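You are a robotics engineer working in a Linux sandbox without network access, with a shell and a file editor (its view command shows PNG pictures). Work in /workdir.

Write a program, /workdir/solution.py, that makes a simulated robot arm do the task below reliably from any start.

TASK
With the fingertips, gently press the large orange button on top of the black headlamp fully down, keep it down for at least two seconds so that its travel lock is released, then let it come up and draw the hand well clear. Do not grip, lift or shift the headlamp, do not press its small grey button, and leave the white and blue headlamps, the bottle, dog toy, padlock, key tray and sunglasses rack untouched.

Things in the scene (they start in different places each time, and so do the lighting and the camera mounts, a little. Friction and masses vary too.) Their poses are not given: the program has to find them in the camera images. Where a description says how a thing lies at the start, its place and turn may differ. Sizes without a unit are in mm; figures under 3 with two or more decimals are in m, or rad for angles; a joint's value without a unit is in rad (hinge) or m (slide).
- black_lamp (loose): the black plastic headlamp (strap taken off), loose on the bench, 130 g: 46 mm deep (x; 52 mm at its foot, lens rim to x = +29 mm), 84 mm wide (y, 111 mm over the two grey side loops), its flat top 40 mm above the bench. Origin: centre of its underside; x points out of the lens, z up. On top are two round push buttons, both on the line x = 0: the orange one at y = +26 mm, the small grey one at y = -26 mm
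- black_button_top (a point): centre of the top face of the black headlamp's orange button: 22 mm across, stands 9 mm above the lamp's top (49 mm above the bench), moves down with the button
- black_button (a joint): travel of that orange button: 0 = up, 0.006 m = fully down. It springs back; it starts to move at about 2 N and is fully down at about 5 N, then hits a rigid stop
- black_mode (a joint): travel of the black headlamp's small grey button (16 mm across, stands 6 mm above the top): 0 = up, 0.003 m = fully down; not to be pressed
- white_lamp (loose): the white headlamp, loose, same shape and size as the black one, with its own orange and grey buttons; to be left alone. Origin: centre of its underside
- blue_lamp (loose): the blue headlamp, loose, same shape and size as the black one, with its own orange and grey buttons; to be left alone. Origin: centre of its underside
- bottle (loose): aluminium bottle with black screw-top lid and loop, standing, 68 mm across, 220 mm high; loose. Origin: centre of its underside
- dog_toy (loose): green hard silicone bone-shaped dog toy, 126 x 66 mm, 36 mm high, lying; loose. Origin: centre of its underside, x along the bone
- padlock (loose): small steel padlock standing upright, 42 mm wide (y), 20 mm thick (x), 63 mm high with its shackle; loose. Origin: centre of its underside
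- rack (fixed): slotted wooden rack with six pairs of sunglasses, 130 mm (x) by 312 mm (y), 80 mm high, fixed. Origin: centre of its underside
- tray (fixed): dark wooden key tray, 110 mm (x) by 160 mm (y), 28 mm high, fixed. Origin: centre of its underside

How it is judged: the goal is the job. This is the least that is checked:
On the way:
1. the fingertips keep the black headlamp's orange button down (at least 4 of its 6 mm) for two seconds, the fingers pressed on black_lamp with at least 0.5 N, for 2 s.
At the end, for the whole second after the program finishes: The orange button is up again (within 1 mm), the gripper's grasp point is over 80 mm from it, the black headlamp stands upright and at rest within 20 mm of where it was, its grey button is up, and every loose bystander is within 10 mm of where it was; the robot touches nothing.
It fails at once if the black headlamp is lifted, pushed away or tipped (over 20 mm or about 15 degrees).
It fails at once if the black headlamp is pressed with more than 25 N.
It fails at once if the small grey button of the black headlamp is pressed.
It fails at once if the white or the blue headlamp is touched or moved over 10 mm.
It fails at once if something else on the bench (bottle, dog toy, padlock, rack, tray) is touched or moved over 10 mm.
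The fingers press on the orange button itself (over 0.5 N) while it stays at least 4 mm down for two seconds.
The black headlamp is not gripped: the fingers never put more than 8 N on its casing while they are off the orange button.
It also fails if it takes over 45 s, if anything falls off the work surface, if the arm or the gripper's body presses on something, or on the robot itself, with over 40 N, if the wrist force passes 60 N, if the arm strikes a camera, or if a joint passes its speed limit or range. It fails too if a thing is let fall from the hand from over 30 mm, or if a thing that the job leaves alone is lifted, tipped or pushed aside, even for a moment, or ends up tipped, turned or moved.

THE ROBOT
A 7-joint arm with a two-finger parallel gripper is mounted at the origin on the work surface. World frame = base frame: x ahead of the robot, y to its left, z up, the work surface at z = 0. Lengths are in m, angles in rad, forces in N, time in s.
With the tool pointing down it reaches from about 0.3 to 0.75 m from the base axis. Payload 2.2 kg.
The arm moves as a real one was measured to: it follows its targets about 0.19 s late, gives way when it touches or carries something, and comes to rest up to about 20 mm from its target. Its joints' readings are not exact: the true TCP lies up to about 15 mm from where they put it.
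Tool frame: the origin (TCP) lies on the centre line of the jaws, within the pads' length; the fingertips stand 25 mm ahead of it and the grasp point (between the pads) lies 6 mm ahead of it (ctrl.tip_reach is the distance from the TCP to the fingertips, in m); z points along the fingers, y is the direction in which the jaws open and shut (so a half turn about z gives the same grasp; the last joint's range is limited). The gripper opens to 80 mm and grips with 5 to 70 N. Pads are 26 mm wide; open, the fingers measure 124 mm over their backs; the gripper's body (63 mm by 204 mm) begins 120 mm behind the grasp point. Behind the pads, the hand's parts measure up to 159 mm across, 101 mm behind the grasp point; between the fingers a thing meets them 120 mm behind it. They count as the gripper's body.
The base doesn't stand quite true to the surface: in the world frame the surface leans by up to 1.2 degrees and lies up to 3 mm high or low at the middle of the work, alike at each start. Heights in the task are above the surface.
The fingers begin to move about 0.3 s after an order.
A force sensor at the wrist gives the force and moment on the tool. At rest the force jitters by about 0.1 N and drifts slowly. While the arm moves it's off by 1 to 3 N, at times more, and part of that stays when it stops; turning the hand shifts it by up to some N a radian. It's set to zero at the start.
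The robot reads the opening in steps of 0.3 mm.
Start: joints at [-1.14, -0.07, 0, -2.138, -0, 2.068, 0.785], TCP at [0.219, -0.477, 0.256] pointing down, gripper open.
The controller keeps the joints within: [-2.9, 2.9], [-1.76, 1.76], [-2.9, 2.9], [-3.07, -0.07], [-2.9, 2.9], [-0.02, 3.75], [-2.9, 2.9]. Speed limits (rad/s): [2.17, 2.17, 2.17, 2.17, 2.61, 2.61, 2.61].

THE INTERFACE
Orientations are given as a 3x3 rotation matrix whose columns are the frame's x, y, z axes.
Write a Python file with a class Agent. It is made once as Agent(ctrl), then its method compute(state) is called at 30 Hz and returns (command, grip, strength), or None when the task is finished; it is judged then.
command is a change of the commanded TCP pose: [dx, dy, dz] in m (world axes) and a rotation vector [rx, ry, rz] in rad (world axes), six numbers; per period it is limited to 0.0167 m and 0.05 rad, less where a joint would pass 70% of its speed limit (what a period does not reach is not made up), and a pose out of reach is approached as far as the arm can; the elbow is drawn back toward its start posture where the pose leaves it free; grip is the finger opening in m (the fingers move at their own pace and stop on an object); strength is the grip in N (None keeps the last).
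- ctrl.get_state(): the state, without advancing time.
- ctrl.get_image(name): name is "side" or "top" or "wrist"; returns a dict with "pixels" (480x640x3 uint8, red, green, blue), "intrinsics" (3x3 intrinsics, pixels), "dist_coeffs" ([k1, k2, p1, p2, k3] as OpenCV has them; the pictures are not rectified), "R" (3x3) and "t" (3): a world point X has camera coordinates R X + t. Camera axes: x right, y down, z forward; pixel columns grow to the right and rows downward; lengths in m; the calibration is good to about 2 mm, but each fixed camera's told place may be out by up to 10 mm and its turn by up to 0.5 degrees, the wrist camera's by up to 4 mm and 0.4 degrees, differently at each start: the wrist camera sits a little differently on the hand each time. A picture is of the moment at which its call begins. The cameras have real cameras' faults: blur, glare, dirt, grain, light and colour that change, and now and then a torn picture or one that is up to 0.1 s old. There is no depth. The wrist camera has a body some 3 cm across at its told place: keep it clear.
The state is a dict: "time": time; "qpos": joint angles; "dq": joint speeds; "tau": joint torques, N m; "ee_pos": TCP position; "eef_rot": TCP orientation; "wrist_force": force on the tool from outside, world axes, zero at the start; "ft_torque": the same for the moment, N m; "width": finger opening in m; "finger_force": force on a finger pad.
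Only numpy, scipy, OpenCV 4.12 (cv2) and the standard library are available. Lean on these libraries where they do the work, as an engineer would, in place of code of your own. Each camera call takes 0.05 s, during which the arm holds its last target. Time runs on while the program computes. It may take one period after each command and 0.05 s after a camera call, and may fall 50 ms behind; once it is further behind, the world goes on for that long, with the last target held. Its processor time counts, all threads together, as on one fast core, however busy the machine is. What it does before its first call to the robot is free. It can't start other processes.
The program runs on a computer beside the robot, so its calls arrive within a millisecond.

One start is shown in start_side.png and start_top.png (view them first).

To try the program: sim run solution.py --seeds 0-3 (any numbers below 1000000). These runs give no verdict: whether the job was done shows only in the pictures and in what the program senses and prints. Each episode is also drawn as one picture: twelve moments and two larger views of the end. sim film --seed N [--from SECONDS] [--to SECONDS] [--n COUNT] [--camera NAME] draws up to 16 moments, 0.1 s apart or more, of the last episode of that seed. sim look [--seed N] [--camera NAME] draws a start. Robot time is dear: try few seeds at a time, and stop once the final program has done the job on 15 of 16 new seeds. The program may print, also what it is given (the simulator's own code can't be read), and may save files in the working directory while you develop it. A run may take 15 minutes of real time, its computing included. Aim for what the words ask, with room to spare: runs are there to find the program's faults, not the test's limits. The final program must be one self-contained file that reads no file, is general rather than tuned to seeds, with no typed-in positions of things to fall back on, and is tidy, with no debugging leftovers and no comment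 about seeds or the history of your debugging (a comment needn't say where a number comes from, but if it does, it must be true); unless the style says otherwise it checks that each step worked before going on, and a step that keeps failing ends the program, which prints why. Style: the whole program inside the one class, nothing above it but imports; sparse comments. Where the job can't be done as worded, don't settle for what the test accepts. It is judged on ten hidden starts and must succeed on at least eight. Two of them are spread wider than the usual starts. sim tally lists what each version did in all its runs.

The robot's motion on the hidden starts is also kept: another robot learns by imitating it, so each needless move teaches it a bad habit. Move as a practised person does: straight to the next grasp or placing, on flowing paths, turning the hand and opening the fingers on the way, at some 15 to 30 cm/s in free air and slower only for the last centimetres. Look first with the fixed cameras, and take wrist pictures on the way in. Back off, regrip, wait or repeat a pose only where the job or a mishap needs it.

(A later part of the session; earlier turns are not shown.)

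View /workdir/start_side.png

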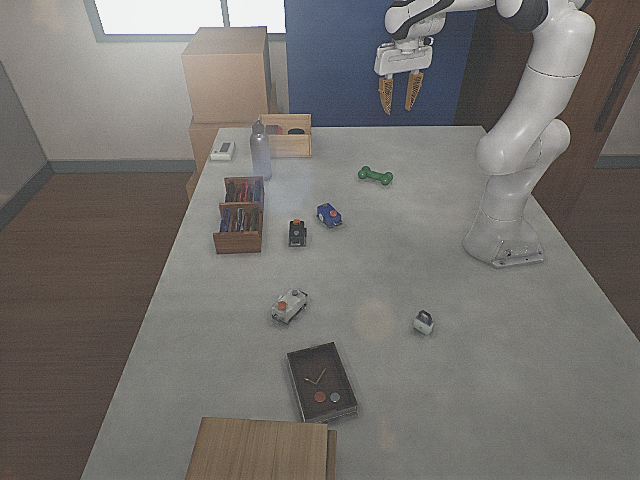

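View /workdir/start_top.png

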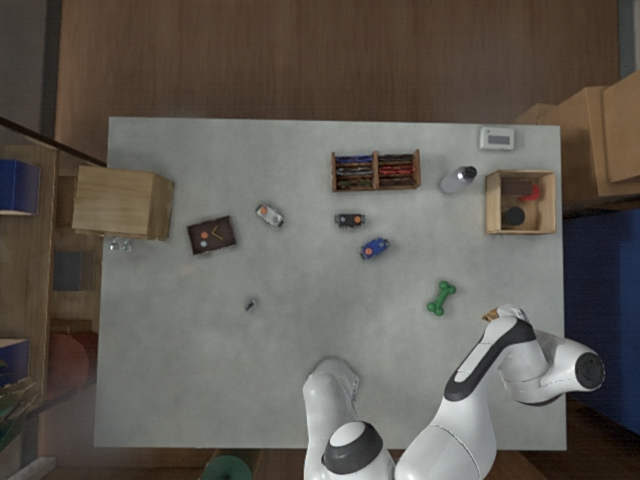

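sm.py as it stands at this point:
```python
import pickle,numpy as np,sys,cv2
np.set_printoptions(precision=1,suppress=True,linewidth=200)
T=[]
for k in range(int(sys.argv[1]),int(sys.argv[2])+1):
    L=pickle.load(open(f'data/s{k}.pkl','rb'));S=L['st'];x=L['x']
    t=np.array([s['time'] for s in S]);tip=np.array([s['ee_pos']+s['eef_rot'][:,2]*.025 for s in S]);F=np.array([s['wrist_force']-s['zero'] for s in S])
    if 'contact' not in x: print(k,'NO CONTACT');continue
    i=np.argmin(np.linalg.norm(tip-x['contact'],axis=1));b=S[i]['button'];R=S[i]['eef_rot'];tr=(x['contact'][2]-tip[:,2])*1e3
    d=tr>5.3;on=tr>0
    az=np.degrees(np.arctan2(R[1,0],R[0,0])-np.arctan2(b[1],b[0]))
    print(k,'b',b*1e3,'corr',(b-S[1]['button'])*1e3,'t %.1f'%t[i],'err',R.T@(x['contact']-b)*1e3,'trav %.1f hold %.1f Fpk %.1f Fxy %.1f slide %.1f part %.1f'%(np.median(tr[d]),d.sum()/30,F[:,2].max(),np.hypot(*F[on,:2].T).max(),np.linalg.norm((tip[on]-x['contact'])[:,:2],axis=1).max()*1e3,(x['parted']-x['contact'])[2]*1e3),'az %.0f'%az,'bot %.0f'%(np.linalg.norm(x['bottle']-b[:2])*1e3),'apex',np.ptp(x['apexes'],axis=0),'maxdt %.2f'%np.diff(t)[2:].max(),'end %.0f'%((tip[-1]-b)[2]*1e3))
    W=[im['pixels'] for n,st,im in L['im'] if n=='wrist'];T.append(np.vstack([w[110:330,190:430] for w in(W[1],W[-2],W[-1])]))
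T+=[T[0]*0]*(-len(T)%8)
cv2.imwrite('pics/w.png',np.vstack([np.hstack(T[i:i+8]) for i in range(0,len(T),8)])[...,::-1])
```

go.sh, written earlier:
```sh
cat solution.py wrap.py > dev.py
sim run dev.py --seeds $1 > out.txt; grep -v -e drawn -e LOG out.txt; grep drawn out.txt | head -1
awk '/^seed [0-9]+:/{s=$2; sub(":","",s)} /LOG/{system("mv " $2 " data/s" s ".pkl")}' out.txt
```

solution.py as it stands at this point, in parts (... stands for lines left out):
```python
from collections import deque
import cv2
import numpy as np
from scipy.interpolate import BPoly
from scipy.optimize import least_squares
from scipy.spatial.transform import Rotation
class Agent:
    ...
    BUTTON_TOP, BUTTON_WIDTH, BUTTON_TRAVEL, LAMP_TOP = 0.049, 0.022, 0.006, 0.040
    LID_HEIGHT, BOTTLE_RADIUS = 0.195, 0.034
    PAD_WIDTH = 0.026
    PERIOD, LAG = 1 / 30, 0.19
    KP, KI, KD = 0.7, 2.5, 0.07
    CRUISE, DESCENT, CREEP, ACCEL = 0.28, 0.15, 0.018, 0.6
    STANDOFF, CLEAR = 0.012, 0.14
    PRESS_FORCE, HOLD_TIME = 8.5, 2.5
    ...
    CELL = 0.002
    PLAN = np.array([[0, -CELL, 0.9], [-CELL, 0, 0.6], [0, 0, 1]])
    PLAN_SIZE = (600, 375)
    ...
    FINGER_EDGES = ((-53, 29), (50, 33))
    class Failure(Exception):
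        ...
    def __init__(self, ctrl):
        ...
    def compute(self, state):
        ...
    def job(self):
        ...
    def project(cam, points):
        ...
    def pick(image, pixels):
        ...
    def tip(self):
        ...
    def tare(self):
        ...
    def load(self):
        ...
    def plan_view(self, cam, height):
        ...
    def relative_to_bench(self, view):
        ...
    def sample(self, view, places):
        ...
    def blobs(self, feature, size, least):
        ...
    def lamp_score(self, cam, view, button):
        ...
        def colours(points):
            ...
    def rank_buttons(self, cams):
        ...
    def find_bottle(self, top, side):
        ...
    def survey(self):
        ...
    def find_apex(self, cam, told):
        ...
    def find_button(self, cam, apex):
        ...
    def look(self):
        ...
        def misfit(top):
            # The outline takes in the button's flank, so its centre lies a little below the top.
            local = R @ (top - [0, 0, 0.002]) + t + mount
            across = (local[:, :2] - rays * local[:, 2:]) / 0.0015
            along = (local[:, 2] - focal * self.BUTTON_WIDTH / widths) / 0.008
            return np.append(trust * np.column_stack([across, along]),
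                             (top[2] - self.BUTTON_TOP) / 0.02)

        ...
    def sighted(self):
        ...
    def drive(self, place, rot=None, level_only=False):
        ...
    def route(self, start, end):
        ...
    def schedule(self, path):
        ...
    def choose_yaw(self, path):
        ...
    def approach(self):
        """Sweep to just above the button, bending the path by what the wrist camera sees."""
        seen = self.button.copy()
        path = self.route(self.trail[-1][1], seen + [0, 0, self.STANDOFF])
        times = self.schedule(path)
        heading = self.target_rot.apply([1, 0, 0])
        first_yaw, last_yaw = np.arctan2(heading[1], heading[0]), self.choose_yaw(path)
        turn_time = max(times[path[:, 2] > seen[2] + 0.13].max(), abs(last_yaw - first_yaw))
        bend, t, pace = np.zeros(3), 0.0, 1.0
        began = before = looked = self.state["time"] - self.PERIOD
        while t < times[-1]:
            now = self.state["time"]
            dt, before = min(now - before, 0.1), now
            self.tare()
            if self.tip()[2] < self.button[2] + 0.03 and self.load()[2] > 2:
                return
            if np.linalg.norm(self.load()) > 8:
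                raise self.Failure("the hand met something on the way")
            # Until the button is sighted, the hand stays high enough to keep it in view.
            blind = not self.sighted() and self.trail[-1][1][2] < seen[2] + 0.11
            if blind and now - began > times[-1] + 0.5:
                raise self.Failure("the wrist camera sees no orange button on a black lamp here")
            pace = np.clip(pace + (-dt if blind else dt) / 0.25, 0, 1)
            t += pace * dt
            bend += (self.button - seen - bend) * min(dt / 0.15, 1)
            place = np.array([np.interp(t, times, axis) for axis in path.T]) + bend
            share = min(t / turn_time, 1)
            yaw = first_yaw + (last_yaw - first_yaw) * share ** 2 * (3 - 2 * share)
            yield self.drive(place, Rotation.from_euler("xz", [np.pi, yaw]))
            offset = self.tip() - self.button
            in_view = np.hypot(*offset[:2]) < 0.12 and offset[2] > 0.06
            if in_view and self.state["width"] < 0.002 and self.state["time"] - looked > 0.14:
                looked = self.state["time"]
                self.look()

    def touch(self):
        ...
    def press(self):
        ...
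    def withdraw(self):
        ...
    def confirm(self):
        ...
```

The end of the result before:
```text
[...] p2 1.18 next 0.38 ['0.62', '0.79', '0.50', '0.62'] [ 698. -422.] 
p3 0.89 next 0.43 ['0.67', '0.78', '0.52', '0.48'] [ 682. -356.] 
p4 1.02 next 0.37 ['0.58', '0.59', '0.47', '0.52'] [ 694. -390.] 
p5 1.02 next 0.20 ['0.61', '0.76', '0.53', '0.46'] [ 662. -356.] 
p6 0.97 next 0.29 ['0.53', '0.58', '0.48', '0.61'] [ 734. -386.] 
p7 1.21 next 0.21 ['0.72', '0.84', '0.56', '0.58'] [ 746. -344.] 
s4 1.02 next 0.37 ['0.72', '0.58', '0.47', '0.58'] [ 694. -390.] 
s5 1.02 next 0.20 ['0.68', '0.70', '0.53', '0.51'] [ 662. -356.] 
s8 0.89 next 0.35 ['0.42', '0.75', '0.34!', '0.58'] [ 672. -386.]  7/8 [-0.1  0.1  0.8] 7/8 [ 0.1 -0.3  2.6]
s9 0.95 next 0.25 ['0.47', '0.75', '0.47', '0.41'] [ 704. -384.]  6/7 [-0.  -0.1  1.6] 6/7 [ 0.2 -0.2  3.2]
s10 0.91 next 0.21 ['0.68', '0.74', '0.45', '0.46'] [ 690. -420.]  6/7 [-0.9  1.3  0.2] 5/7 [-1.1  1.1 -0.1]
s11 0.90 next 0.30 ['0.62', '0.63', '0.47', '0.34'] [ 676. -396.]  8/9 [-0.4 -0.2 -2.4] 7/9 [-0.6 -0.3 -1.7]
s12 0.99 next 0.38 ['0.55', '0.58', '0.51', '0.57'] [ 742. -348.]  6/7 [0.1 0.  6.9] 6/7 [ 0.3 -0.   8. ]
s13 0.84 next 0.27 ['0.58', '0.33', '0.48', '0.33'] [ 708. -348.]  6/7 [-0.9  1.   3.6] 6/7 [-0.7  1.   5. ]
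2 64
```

```bash
cd /workdir; sed -i 's|(top\[2\] - self.BUTTON_TOP) / 0.02)|(top[2] - self.BUTTON_TOP) / 0.012)|' solution.py
cat solution.py wrap.py > fault.py; cat >> fault.py <<'E'
    def survey(s):
        c=super().survey()
        if c[0][0]>.65: return [np.array([.498,.034]),np.array([.568,.24]),c[0]]
        s.bottle=c[0]+np.array([.0,-.115]); return c
E
sim run fault.py --seeds 3-4 | tee out.txt; awk '/^seed [0-9]+:/{s=$2; sub(":","",s)} /LOG/{system("mv " $2 " data/s" 900+s ".pkl")}' out.txt; python3 sm.py 903 904; cp $(grep 'seed 4 drawn' out.txt | awk '{print $NF}') pics/a.png
```

View /workdir/pics/a.png

```text
seed 3: stopped at 0.00 s: the program stopped with an error, or used up its computing time (0.0 s)
  peaks (forces smoothed over 0.04 s; joint_speed as a share of its limit): {'wrist_N': 0.0, 'joint_speed': 0.0}
  printed:
    Traceback (most recent call last):
      File "/workdir/fault.py", line 456, in compute
        s.log['st'].append(dict(st,ref=s.trail[-1][1].copy(),target=s.target.copy(),trim=s.trim.copy(),button=getattr(s,'button',np.zeros(3)).copy(),zero=np.copy(getattr(s,'zero',np.zeros(3)))))
                                                                                                              ^^^^^^^^^^^^^^^^^^^^^^^^^^^^^^^^^^^^
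    AttributeError: 'NoneType' object has no attribute 'copy'
seed 4: stopped at 0.00 s: the program stopped with an error, or used up its computing time (0.0 s)
  peaks (forces smoothed over 0.04 s; joint_speed as a share of its limit): {'wrist_N': 0.0, 'joint_speed': 0.0}
  printed:
    Traceback (most recent call last):
      File "/workdir/fault.py", line 456, in compute
        s.log['st'].append(dict(st,ref=s.trail[-1][1].copy(),target=s.target.copy(),trim=s.trim.copy(),button=getattr(s,'button',np.zeros(3)).copy(),zero=np.copy(getattr(s,'zero',np.zeros(3)))))
                                                                                                              ^^^^^^^^^^^^^^^^^^^^^^^^^^^^^^^^^^^^
    AttributeError: 'NoneType' object has no attribute 'copy'
2 run
Traceback (most recent call last):
  File "/workdir/sm.py", line 5, in <module>
    L=pickle.load(open(f'data/s{k}.pkl','rb'));S=L['st'];x=L['x']
                  ~~~~^^^^^^^^^^^^^^^^^^^^^^^
FileNotFoundError: [Errno 2] No such file or directory: 'data/s903.pkl'
cp: missing destination file operand after 'pics/a.png'
Try 'cp --help' for more information.
```

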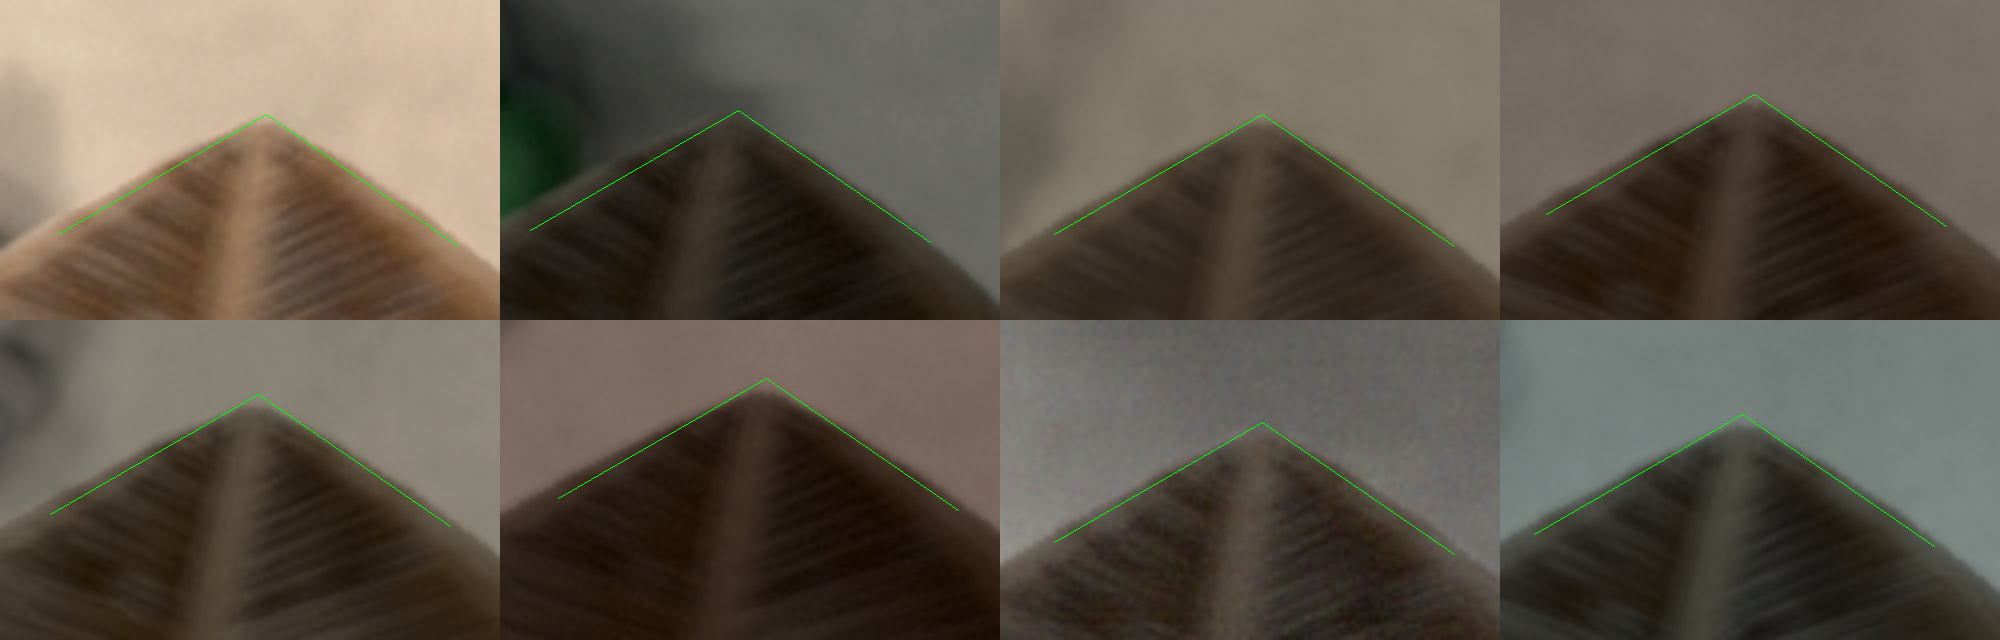

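```bash
cd /workdir; sed -i "s/getattr(s,'button',np.zeros(3)).copy()/np.zeros(3) if s.button is None else s.button.copy()/" wrap.py fault.py
sim run fault.py --seeds 3-4 | tee out.txt; awk '/^seed [0-9]+:/{s=$2; sub(":","",s)} /LOG/{system("mv " $2 " data/s" 900+s ".pkl")}' out.txt; python3 sm.py 903 904; python3 -c "
import cv2,re,numpy as np
cv2.imwrite('pics/a.png',np.hstack([cv2.imread(p) for p in re.findall(r'picture: (\S+)',open('out.txt').read())]))"
```

View /workdir/pics/a.png

```text
seed 3: ran (10.25 s)
  peaks (forces smoothed over 0.04 s; joint_speed as a share of its limit): {'wrist_N': 11.4, 'joint_speed': 0.38}
  printed:
    Done: button held down and let go; lamp 1 mm from its place.
    LOG data/r_1799213486559588.pkl
seed 4: ran (18.4 s)
  peaks (forces smoothed over 0.04 s; joint_speed as a share of its limit): {'wrist_N': 10.24, 'joint_speed': 0.33}
  printed:
    Backing off: the wrist camera sees no orange button on a black lamp here
    Backing off: the wrist camera sees no orange button on a black lamp here
    Done: button held down and let go; lamp 2 mm from its place.
    LOG data/r_1799213499516577.pkl
seed 3 drawn, picture: /workdir/pics/film_25_3.png
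seed 4 drawn, picture: /workdir/pics/film_25_4.png
2 run
903 b [436.6 -90.8  56.3] corr [ 2.6 -3.6  7.3] t 4.6 err [-0.1  0.3  4. ] trav 6.0 hold 2.9 Fpk 11.2 Fxy 2.5 slide 0.5 part 1.1 az 89 bot 111 apex [1. 0.] maxdt 0.08 end 125
904 b [ 707.7 -121.7   53. ] corr [ 209.7 -155.7    4. ] t 12.6 err [ 0.2 -0.9 -0.5] trav 6.5 hold 3.0 Fpk 10.2 Fxy 2.6 slide 0.8 part 1.1 az 0 bot 269 apex [0. 0.] maxdt 0.08 end 127
```

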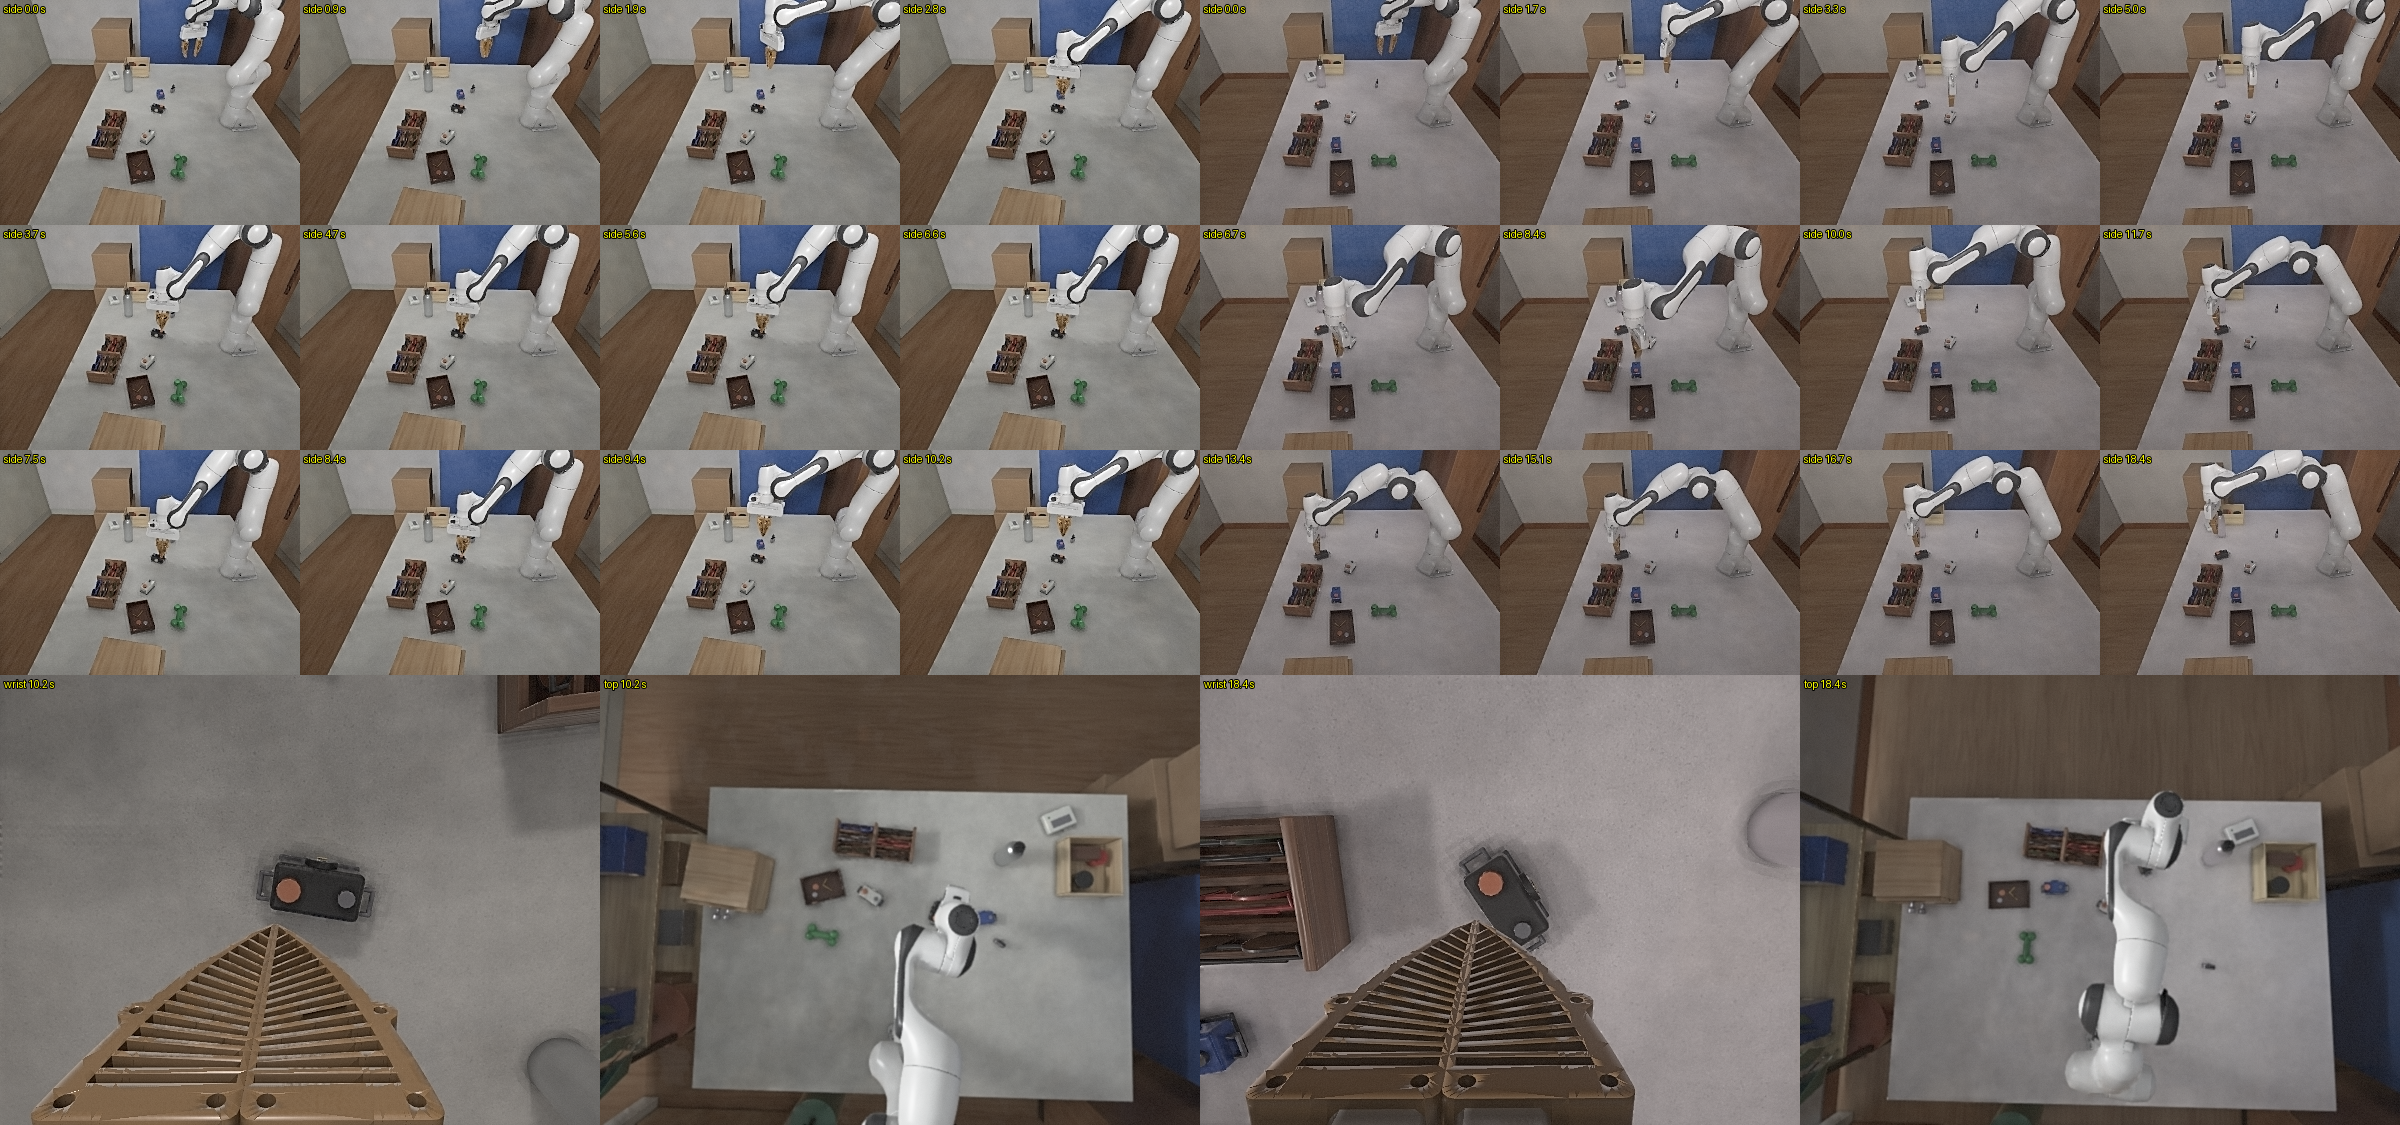

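```bash
cd /workdir; python3 - <<'E'
s=open('solution.py').read()
a="        turn_time = max(times[path[:, 2] > seen[2] + 0.13].max(), abs(last_yaw - first_yaw))\n"
assert a in s
s=s.replace(a,"        turn_time = times[path[:, 2] > seen[2] + 0.13].max(initial=abs(last_yaw - first_yaw) + 0.1)\n")
open('solution.py','w').write(s)
E
bash go.sh 100-107; python3 sm.py 100 107; python3 t3.py | tail -11
```

View /workdir/pics/w.png

```text
seed 100: ran (10.27 s)
  peaks (forces smoothed over 0.04 s; joint_speed as a share of its limit): {'wrist_N': 11.58, 'joint_speed': 0.3}
  printed:
    Done: button held down and let go; lamp 1 mm from its place.
seed 101: ran (11.0 s)
  peaks (forces smoothed over 0.04 s; joint_speed as a share of its limit): {'wrist_N': 10.64, 'joint_speed': 0.29}
  printed:
    Done: button held down and let go; lamp 1 mm from its place.
seed 102: ran (9.93 s)
  peaks (forces smoothed over 0.04 s; joint_speed as a share of its limit): {'wrist_N': 10.82, 'joint_speed': 0.24}
  printed:
    Done: button held down and let go; lamp 2 mm from its place.
seed 103: ran (10.93 s)
  peaks (forces smoothed over 0.04 s; joint_speed as a share of its limit): {'wrist_N': 10.45, 'joint_speed': 0.27}
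  printed:
    Done: button held down and let go; lamp 1 mm from its place.
seed 104: ran (9.4 s)
  peaks (forces smoothed over 0.04 s; joint_speed as a share of its limit): {'wrist_N': 10.98, 'joint_speed': 0.26}
  printed:
    Done: button held down and let go; lamp 1 mm from its place.
seed 105: ran (10.37 s)
  peaks (forces smoothed over 0.04 s; joint_speed as a share of its limit): {'wrist_N': 11.22, 'joint_speed': 0.24}
  printed:
    Done: button held down and let go; lamp 1 mm from its place.
seed 106: ran (11.23 s)
  peaks (forces smoothed over 0.04 s; joint_speed as a share of its limit): {'wrist_N': 11.3, 'joint_speed': 0.25}
  printed:
    Done: button held down and let go; lamp 1 mm from its place.
seed 107: ran (10.83 s)
  peaks (forces smoothed over 0.04 s; joint_speed as a share of its limit): {'wrist_N': 11.18, 'joint_speed': 0.26}
  printed:
    Done: button held down and let go; lamp 2 mm from its place.
8 run
seed 100 drawn, picture: /workdir/pics/film_33_100.png
100 b [487.6 119.5  51. ] corr [8.  5.9 2. ] t 4.6 err [ 0.5  0.  -4.5] trav 5.9 hold 2.8 Fpk 11.4 Fxy 3.4 slide 0.6 part 2.2 az 0 bot 527 apex [0.1 0. ] maxdt 0.08 end 126
101 b [614.1 166.   56. ] corr [ 7.7 -4.4  7. ] t 5.2 err [ 0.4  1.1 -0.9] trav 6.2 hold 2.9 Fpk 10.6 Fxy 2.9 slide 0.7 part 1.7 az 1 bot 556 apex [6. 4.] maxdt 0.08 end 128
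102 b [590.3 -34.2  45. ] corr [ -4.5 -10.2  -4. ] t 4.2 err [ 0.8  1.2 -8.9] trav 6.4 hold 2.9 Fpk 10.8 Fxy 2.7 slide 0.9 part 1.4 az 2 bot 381 apex [0.1 0. ] maxdt 0.08 end 127
103 b [640.6  95.7  55.4] corr [  9.4 -24.3   6.4] t 5.1 err [ 0.4  1.  -0.7] trav 6.4 hold 3.0 Fpk 10.6 Fxy 2.5 slide 0.7 part 1.5 az 3 bot 428 apex [4. 2.] maxdt 0.08 end 128
104 b [ 450.6 -194.8   47.2] corr [  8.6 -13.2  -1.8] t 3.7 err [ 0.3 -0.  -4.1] trav 6.2 hold 2.9 Fpk 11.0 Fxy 2.7 slide 0.5 part 0.9 az 2 bot 305 apex [0.1 0.1] maxdt 0.08 end 124
105 b [542.5   7.9  53.2] corr [ -2.3 -18.5   4.2] t 4.7 err [ 0.3  0.7 -0.8] trav 6.0 hold 2.9 Fpk 11.2 Fxy 3.1 slide 0.6 part 1.8 az 3 bot 447 apex [0. 0.] maxdt 0.08 end 129
106 b [485.8 217.6  62.4] corr [ 7.4  0.8 13.4] t 5.5 err [0.3 0.7 5.1] trav 6.0 hold 2.9 Fpk 10.9 Fxy 2.9 slide 0.5 part 1.9 az 1 bot 634 apex [1. 1.] maxdt 0.08 end 125
107 b [500.  217.7  54.5] corr [6.  2.9 5.5] t 5.0 err [ 0.3  0.8 -2.9] trav 6.1 hold 2.9 Fpk 11.1 Fxy 2.6 slide 0.5 part 3.1 az 1 bot 681 apex [0.  0.1] maxdt 0.08 end 125
s100 1.08 next 0.40 ['0.62', '0.66', '0.45', '0.59'] [ 682. -370.]  6/7 [-0.6 -0.  -4.5] 5/7 [-0.7 -0.2 -4.5]
s101 1.12 next 0.33 ['0.68', '0.62', '0.53', '0.54'] [ 678. -386.]  6/7 [-0.7  0.9 -0.9] 2/7 [-0.4 -1.1 -5.3]
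s102 0.99 next 0.32 ['0.53', '0.62', '0.48', '0.56'] [ 656. -410.]  6/7 [-0.8  1.3 -8.9] 4/7 [-0.9  1.  -9. ]
s103 1.17 next 0.44 ['0.66', '0.79', '0.55', '0.57'] [ 704. -328.]  6/7 [-0.6  0.9 -0.7] 5/7 [-0.6  0.5 -0.3]
s104 1.23 next 0.28 ['0.68', '0.84', '0.47', '0.68'] [ 710. -356.]  6/7 [-0.3  0.2 -4.1] 6/7 [-0.3  0.2 -3.6]
s105 1.00 next 0.22 ['0.57', '0.52', '0.42', '0.56'] [ 734. -396.]  6/7 [-0.4  0.7 -0.8] 5/7 [-0.3  0.  -0. ]
s106 1.13 next 0.30 ['0.55', '0.84', '0.50', '0.62'] [ 654. -394.]  6/7 [-0.5  0.5  5.1] 5/7 [-1.4  0.1  3.7]
s107 0.98 next 0.34 ['0.60', '0.66', '0.52', '0.51'] [ 710. -430.]  6/7 [-0.6  0.6 -2.9] 6/7 [-0.4  0.6 -1.7]
s903 0.89 next 0.44 ['0.58', '0.75', '0.45', '0.47'] [ 682. -356.]  7/8 [-0.3  0.   4. ] 7/8 [-0.   0.1  5.4]
s904 1.00 next 0.39 ['0.70', '0.79', '0.46', '0.53'] [ 694. -390.]  7/37 [-0.3 -0.9 -0.5] 7/37 [-0.2 -1.   0.2]
2 104
```

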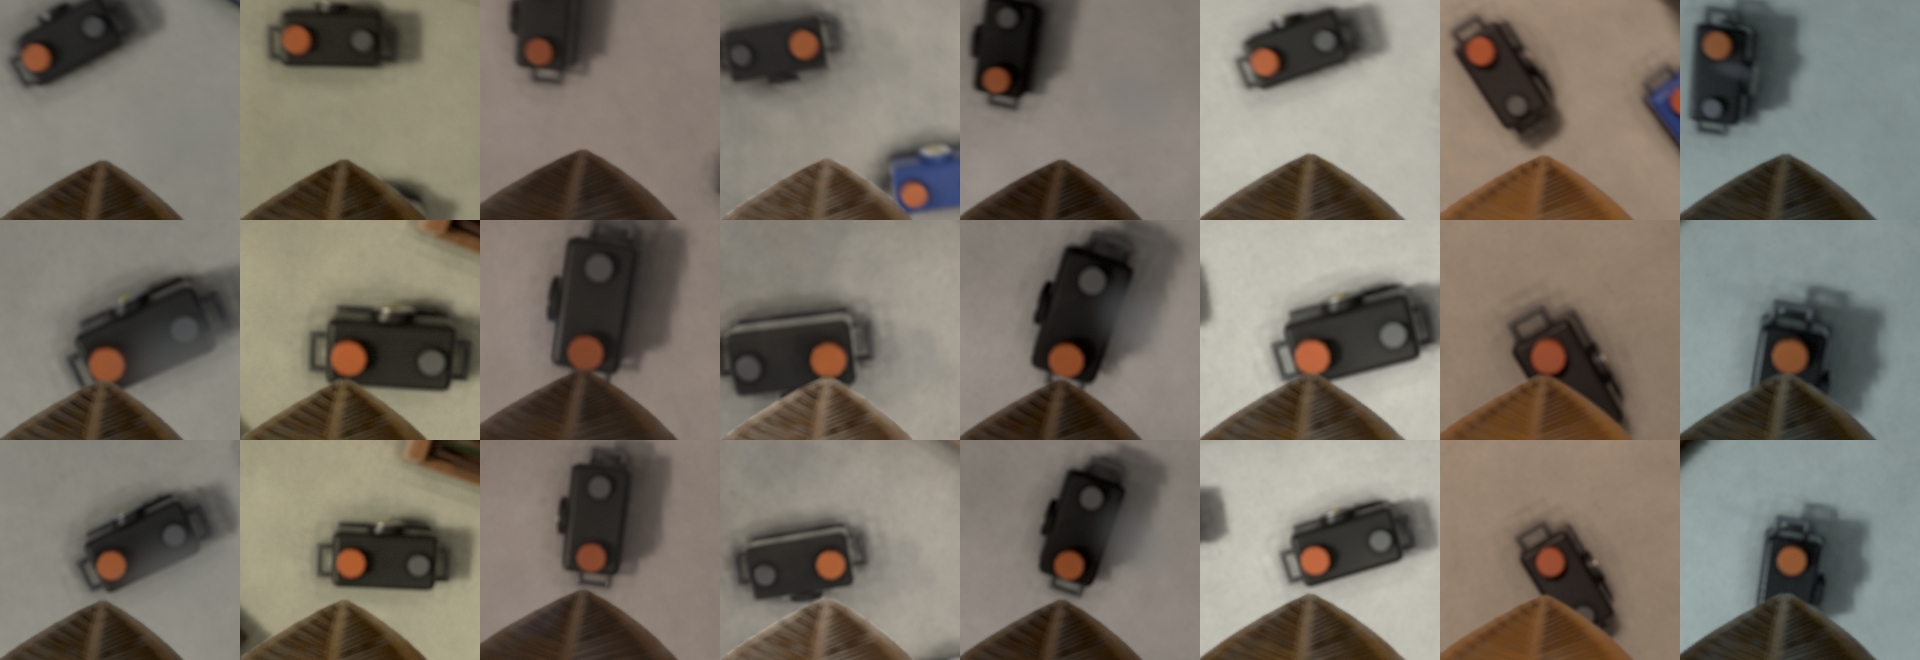

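```bash
cd /workdir; sim run solution.py --seeds 108-115 | tee out.txt | grep -v -e drawn -e printed; python3 -c "
import cv2,re,numpy as np
I=[cv2.resize(cv2.imread(p)[675:],None,fx=.8,fy=.8) for p in re.findall(r'picture: (\S+)',open('out.txt').read())]
cv2.imwrite('pics/a.png',np.vstack([np.hstack(I[i:i+2]) for i in range(0,8,2)]))"; sim tally; grep -n -i -e dbg -e seed -e 'open(' solution.py
```

View /workdir/pics/a.png

```text
seed 108: ran (10.67 s)
  peaks (forces smoothed over 0.04 s; joint_speed as a share of its limit): {'wrist_N': 11.39, 'joint_speed': 0.26}
    Done: button held down and let go; lamp 1 mm from its place.
seed 109: ran (10.67 s)
  peaks (forces smoothed over 0.04 s; joint_speed as a share of its limit): {'wrist_N': 11.09, 'joint_speed': 0.29}
    Done: button held down and let go; lamp 1 mm from its place.
seed 110: ran (10.73 s)
  peaks (forces smoothed over 0.04 s; joint_speed as a share of its limit): {'wrist_N': 11.07, 'joint_speed': 0.34}
    Done: button held down and let go; lamp 2 mm from its place.
seed 111: ran (10.83 s)
  peaks (forces smoothed over 0.04 s; joint_speed as a share of its limit): {'wrist_N': 10.87, 'joint_speed': 0.25}
    Done: button held down and let go; lamp 1 mm from its place.
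seed 112: ran (9.53 s)
  peaks (forces smoothed over 0.04 s; joint_speed as a share of its limit): {'wrist_N': 11.01, 'joint_speed': 0.26}
    Done: button held down and let go; lamp 2 mm from its place.
seed 113: ran (9.93 s)
  peaks (forces smoothed over 0.04 s; joint_speed as a share of its limit): {'wrist_N': 11.01, 'joint_speed': 0.26}
    Done: button held down and let go; lamp 1 mm from its place.
seed 114: ran (9.97 s)
  peaks (forces smoothed over 0.04 s; joint_speed as a share of its limit): {'wrist_N': 11.12, 'joint_speed': 0.25}
    Done: button held down and let go; lamp 1 mm from its place.
seed 115: ran (10.3 s)
  peaks (forces smoothed over 0.04 s; joint_speed as a share of its limit): {'wrist_N': 10.98, 'joint_speed': 0.26}
    Done: button held down and let go; lamp 2 mm from its place.
8 run
version 1, probe.py: 8 runs, on seeds 0-7; peak wrist force 0 N, highest fall 0 mm, largest shift of a thing to be left alone 0 mm
version 2, dev.py: 2 runs, on seeds 4-5; peak wrist force 1 N, highest fall 0 mm, largest shift of a thing to be left alone 0 mm
version 3, dev.py: 2 runs, on seeds 4-5; peak wrist force 12 N, highest fall 0 mm, largest shift of a thing to be left alone 4 mm
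version 4, dev.py: 6 runs, on seeds 8-13; peak wrist force 12 N, highest fall 0 mm, largest shift of a thing to be left alone 6 mm
version 5, dev.py: 3 runs, on seeds 8-10; peak wrist force 12 N, highest fall 0 mm, largest shift of a thing to be left alone 1 mm
version 6, fault.py: 2 runs, on seeds 3-4; peak wrist force 0 N, highest fall 0 mm, largest shift of a thing to be left alone 0 mm
version 7, fault.py: 2 runs, on seeds 3-4; peak wrist force 11 N, highest fall 0 mm, largest shift of a thing to be left alone 1 mm
version 8, dev.py: 8 runs, on seeds 100-107; peak wrist force 12 N, highest fall 0 mm, largest shift of a thing to be left alone 2 mm
version 9, solution.py as it stands: 8 runs, on seeds 108-115; peak wrist force 11 N, highest fall 0 mm, largest shift of a thing to be left alone 1 mm
```

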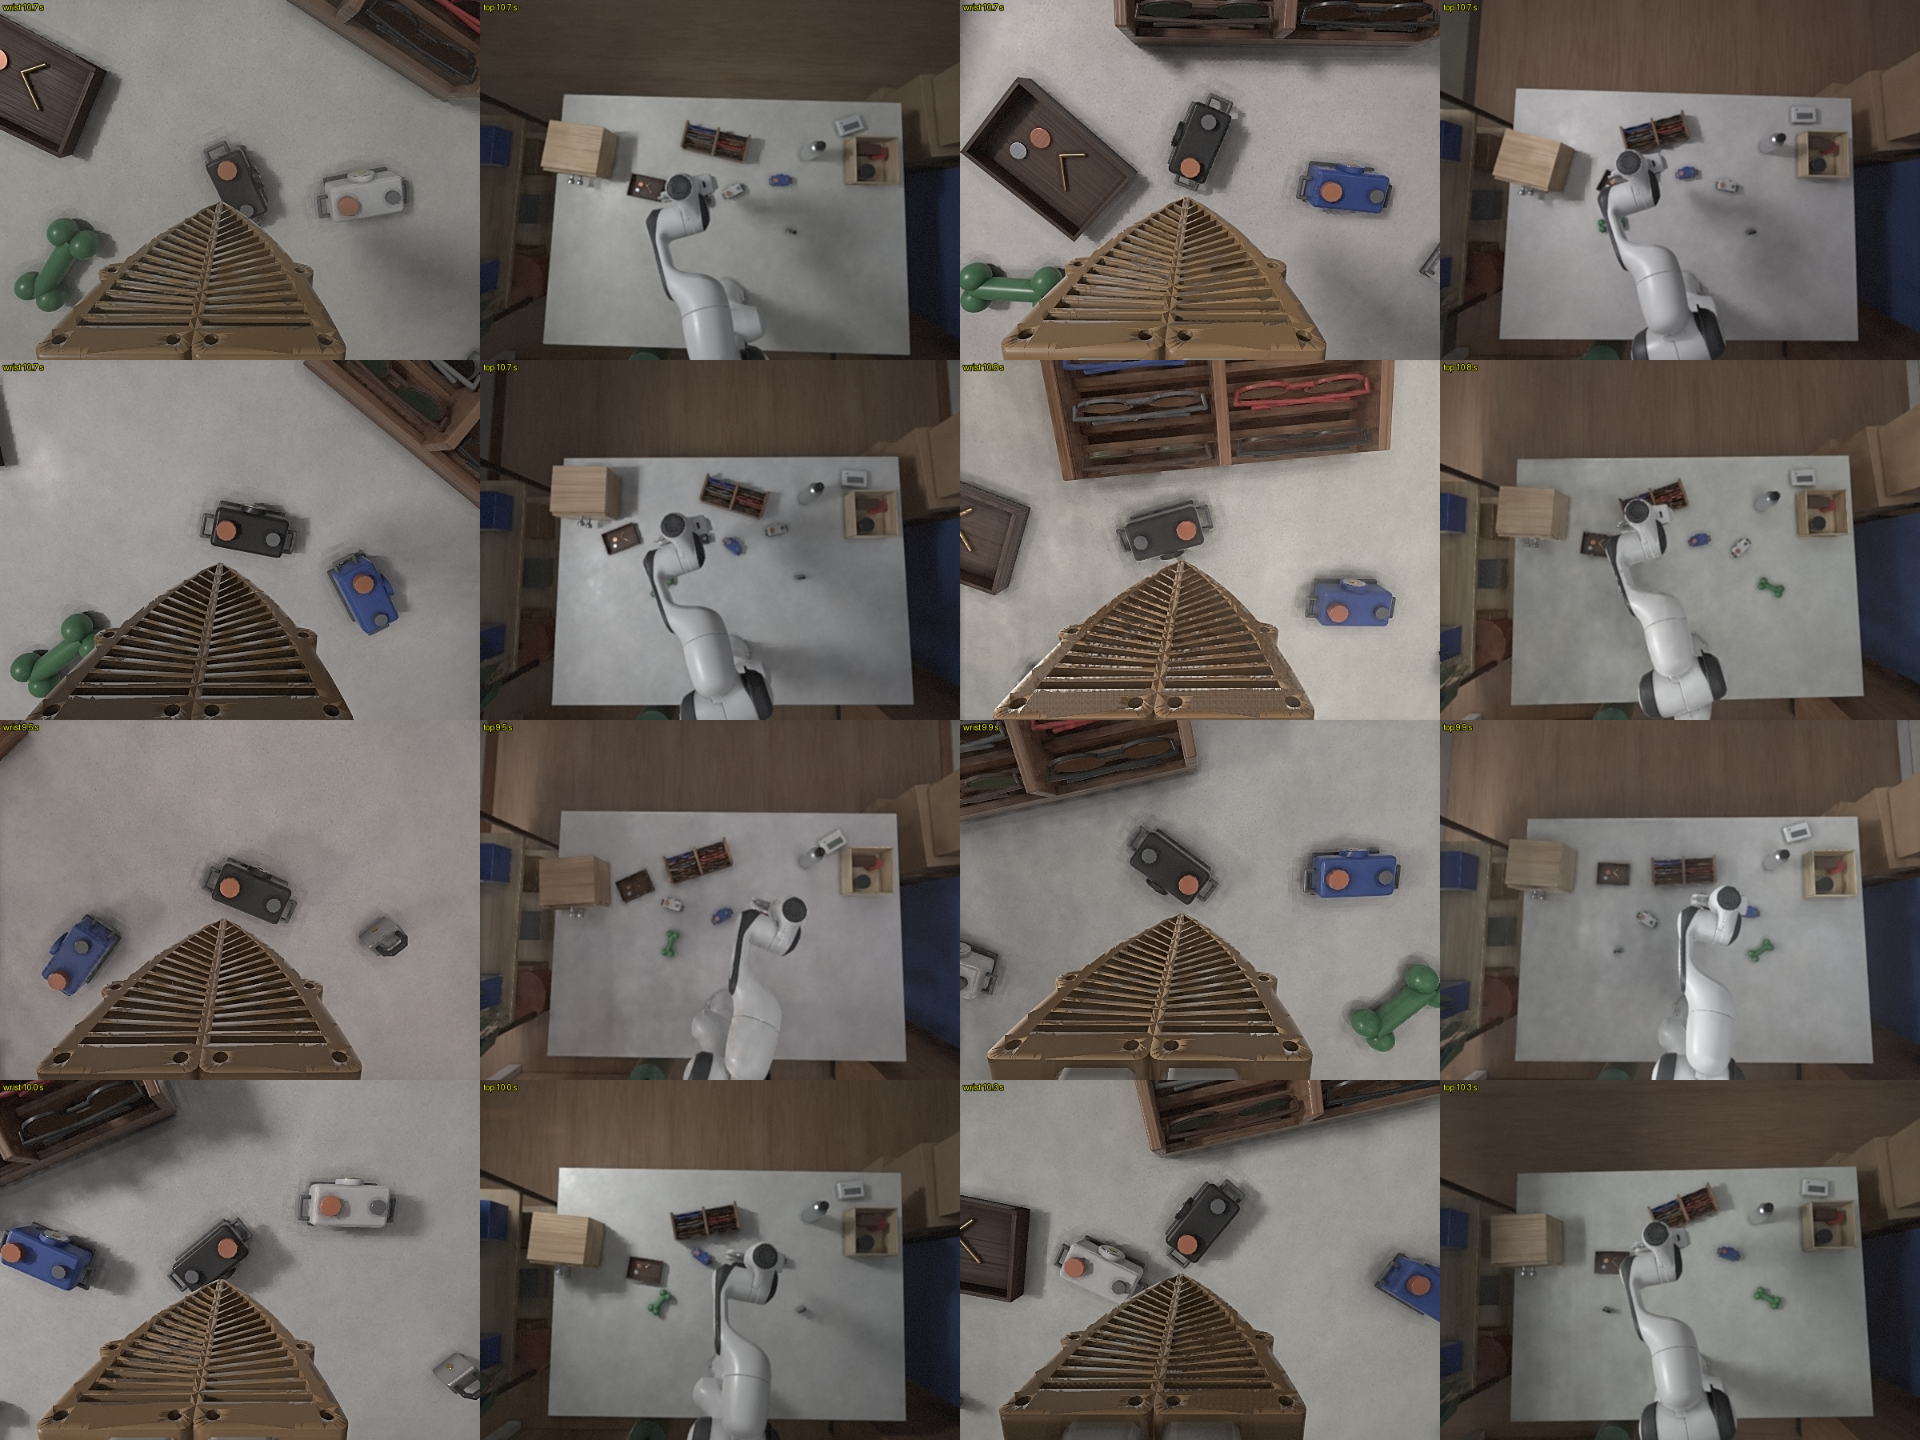

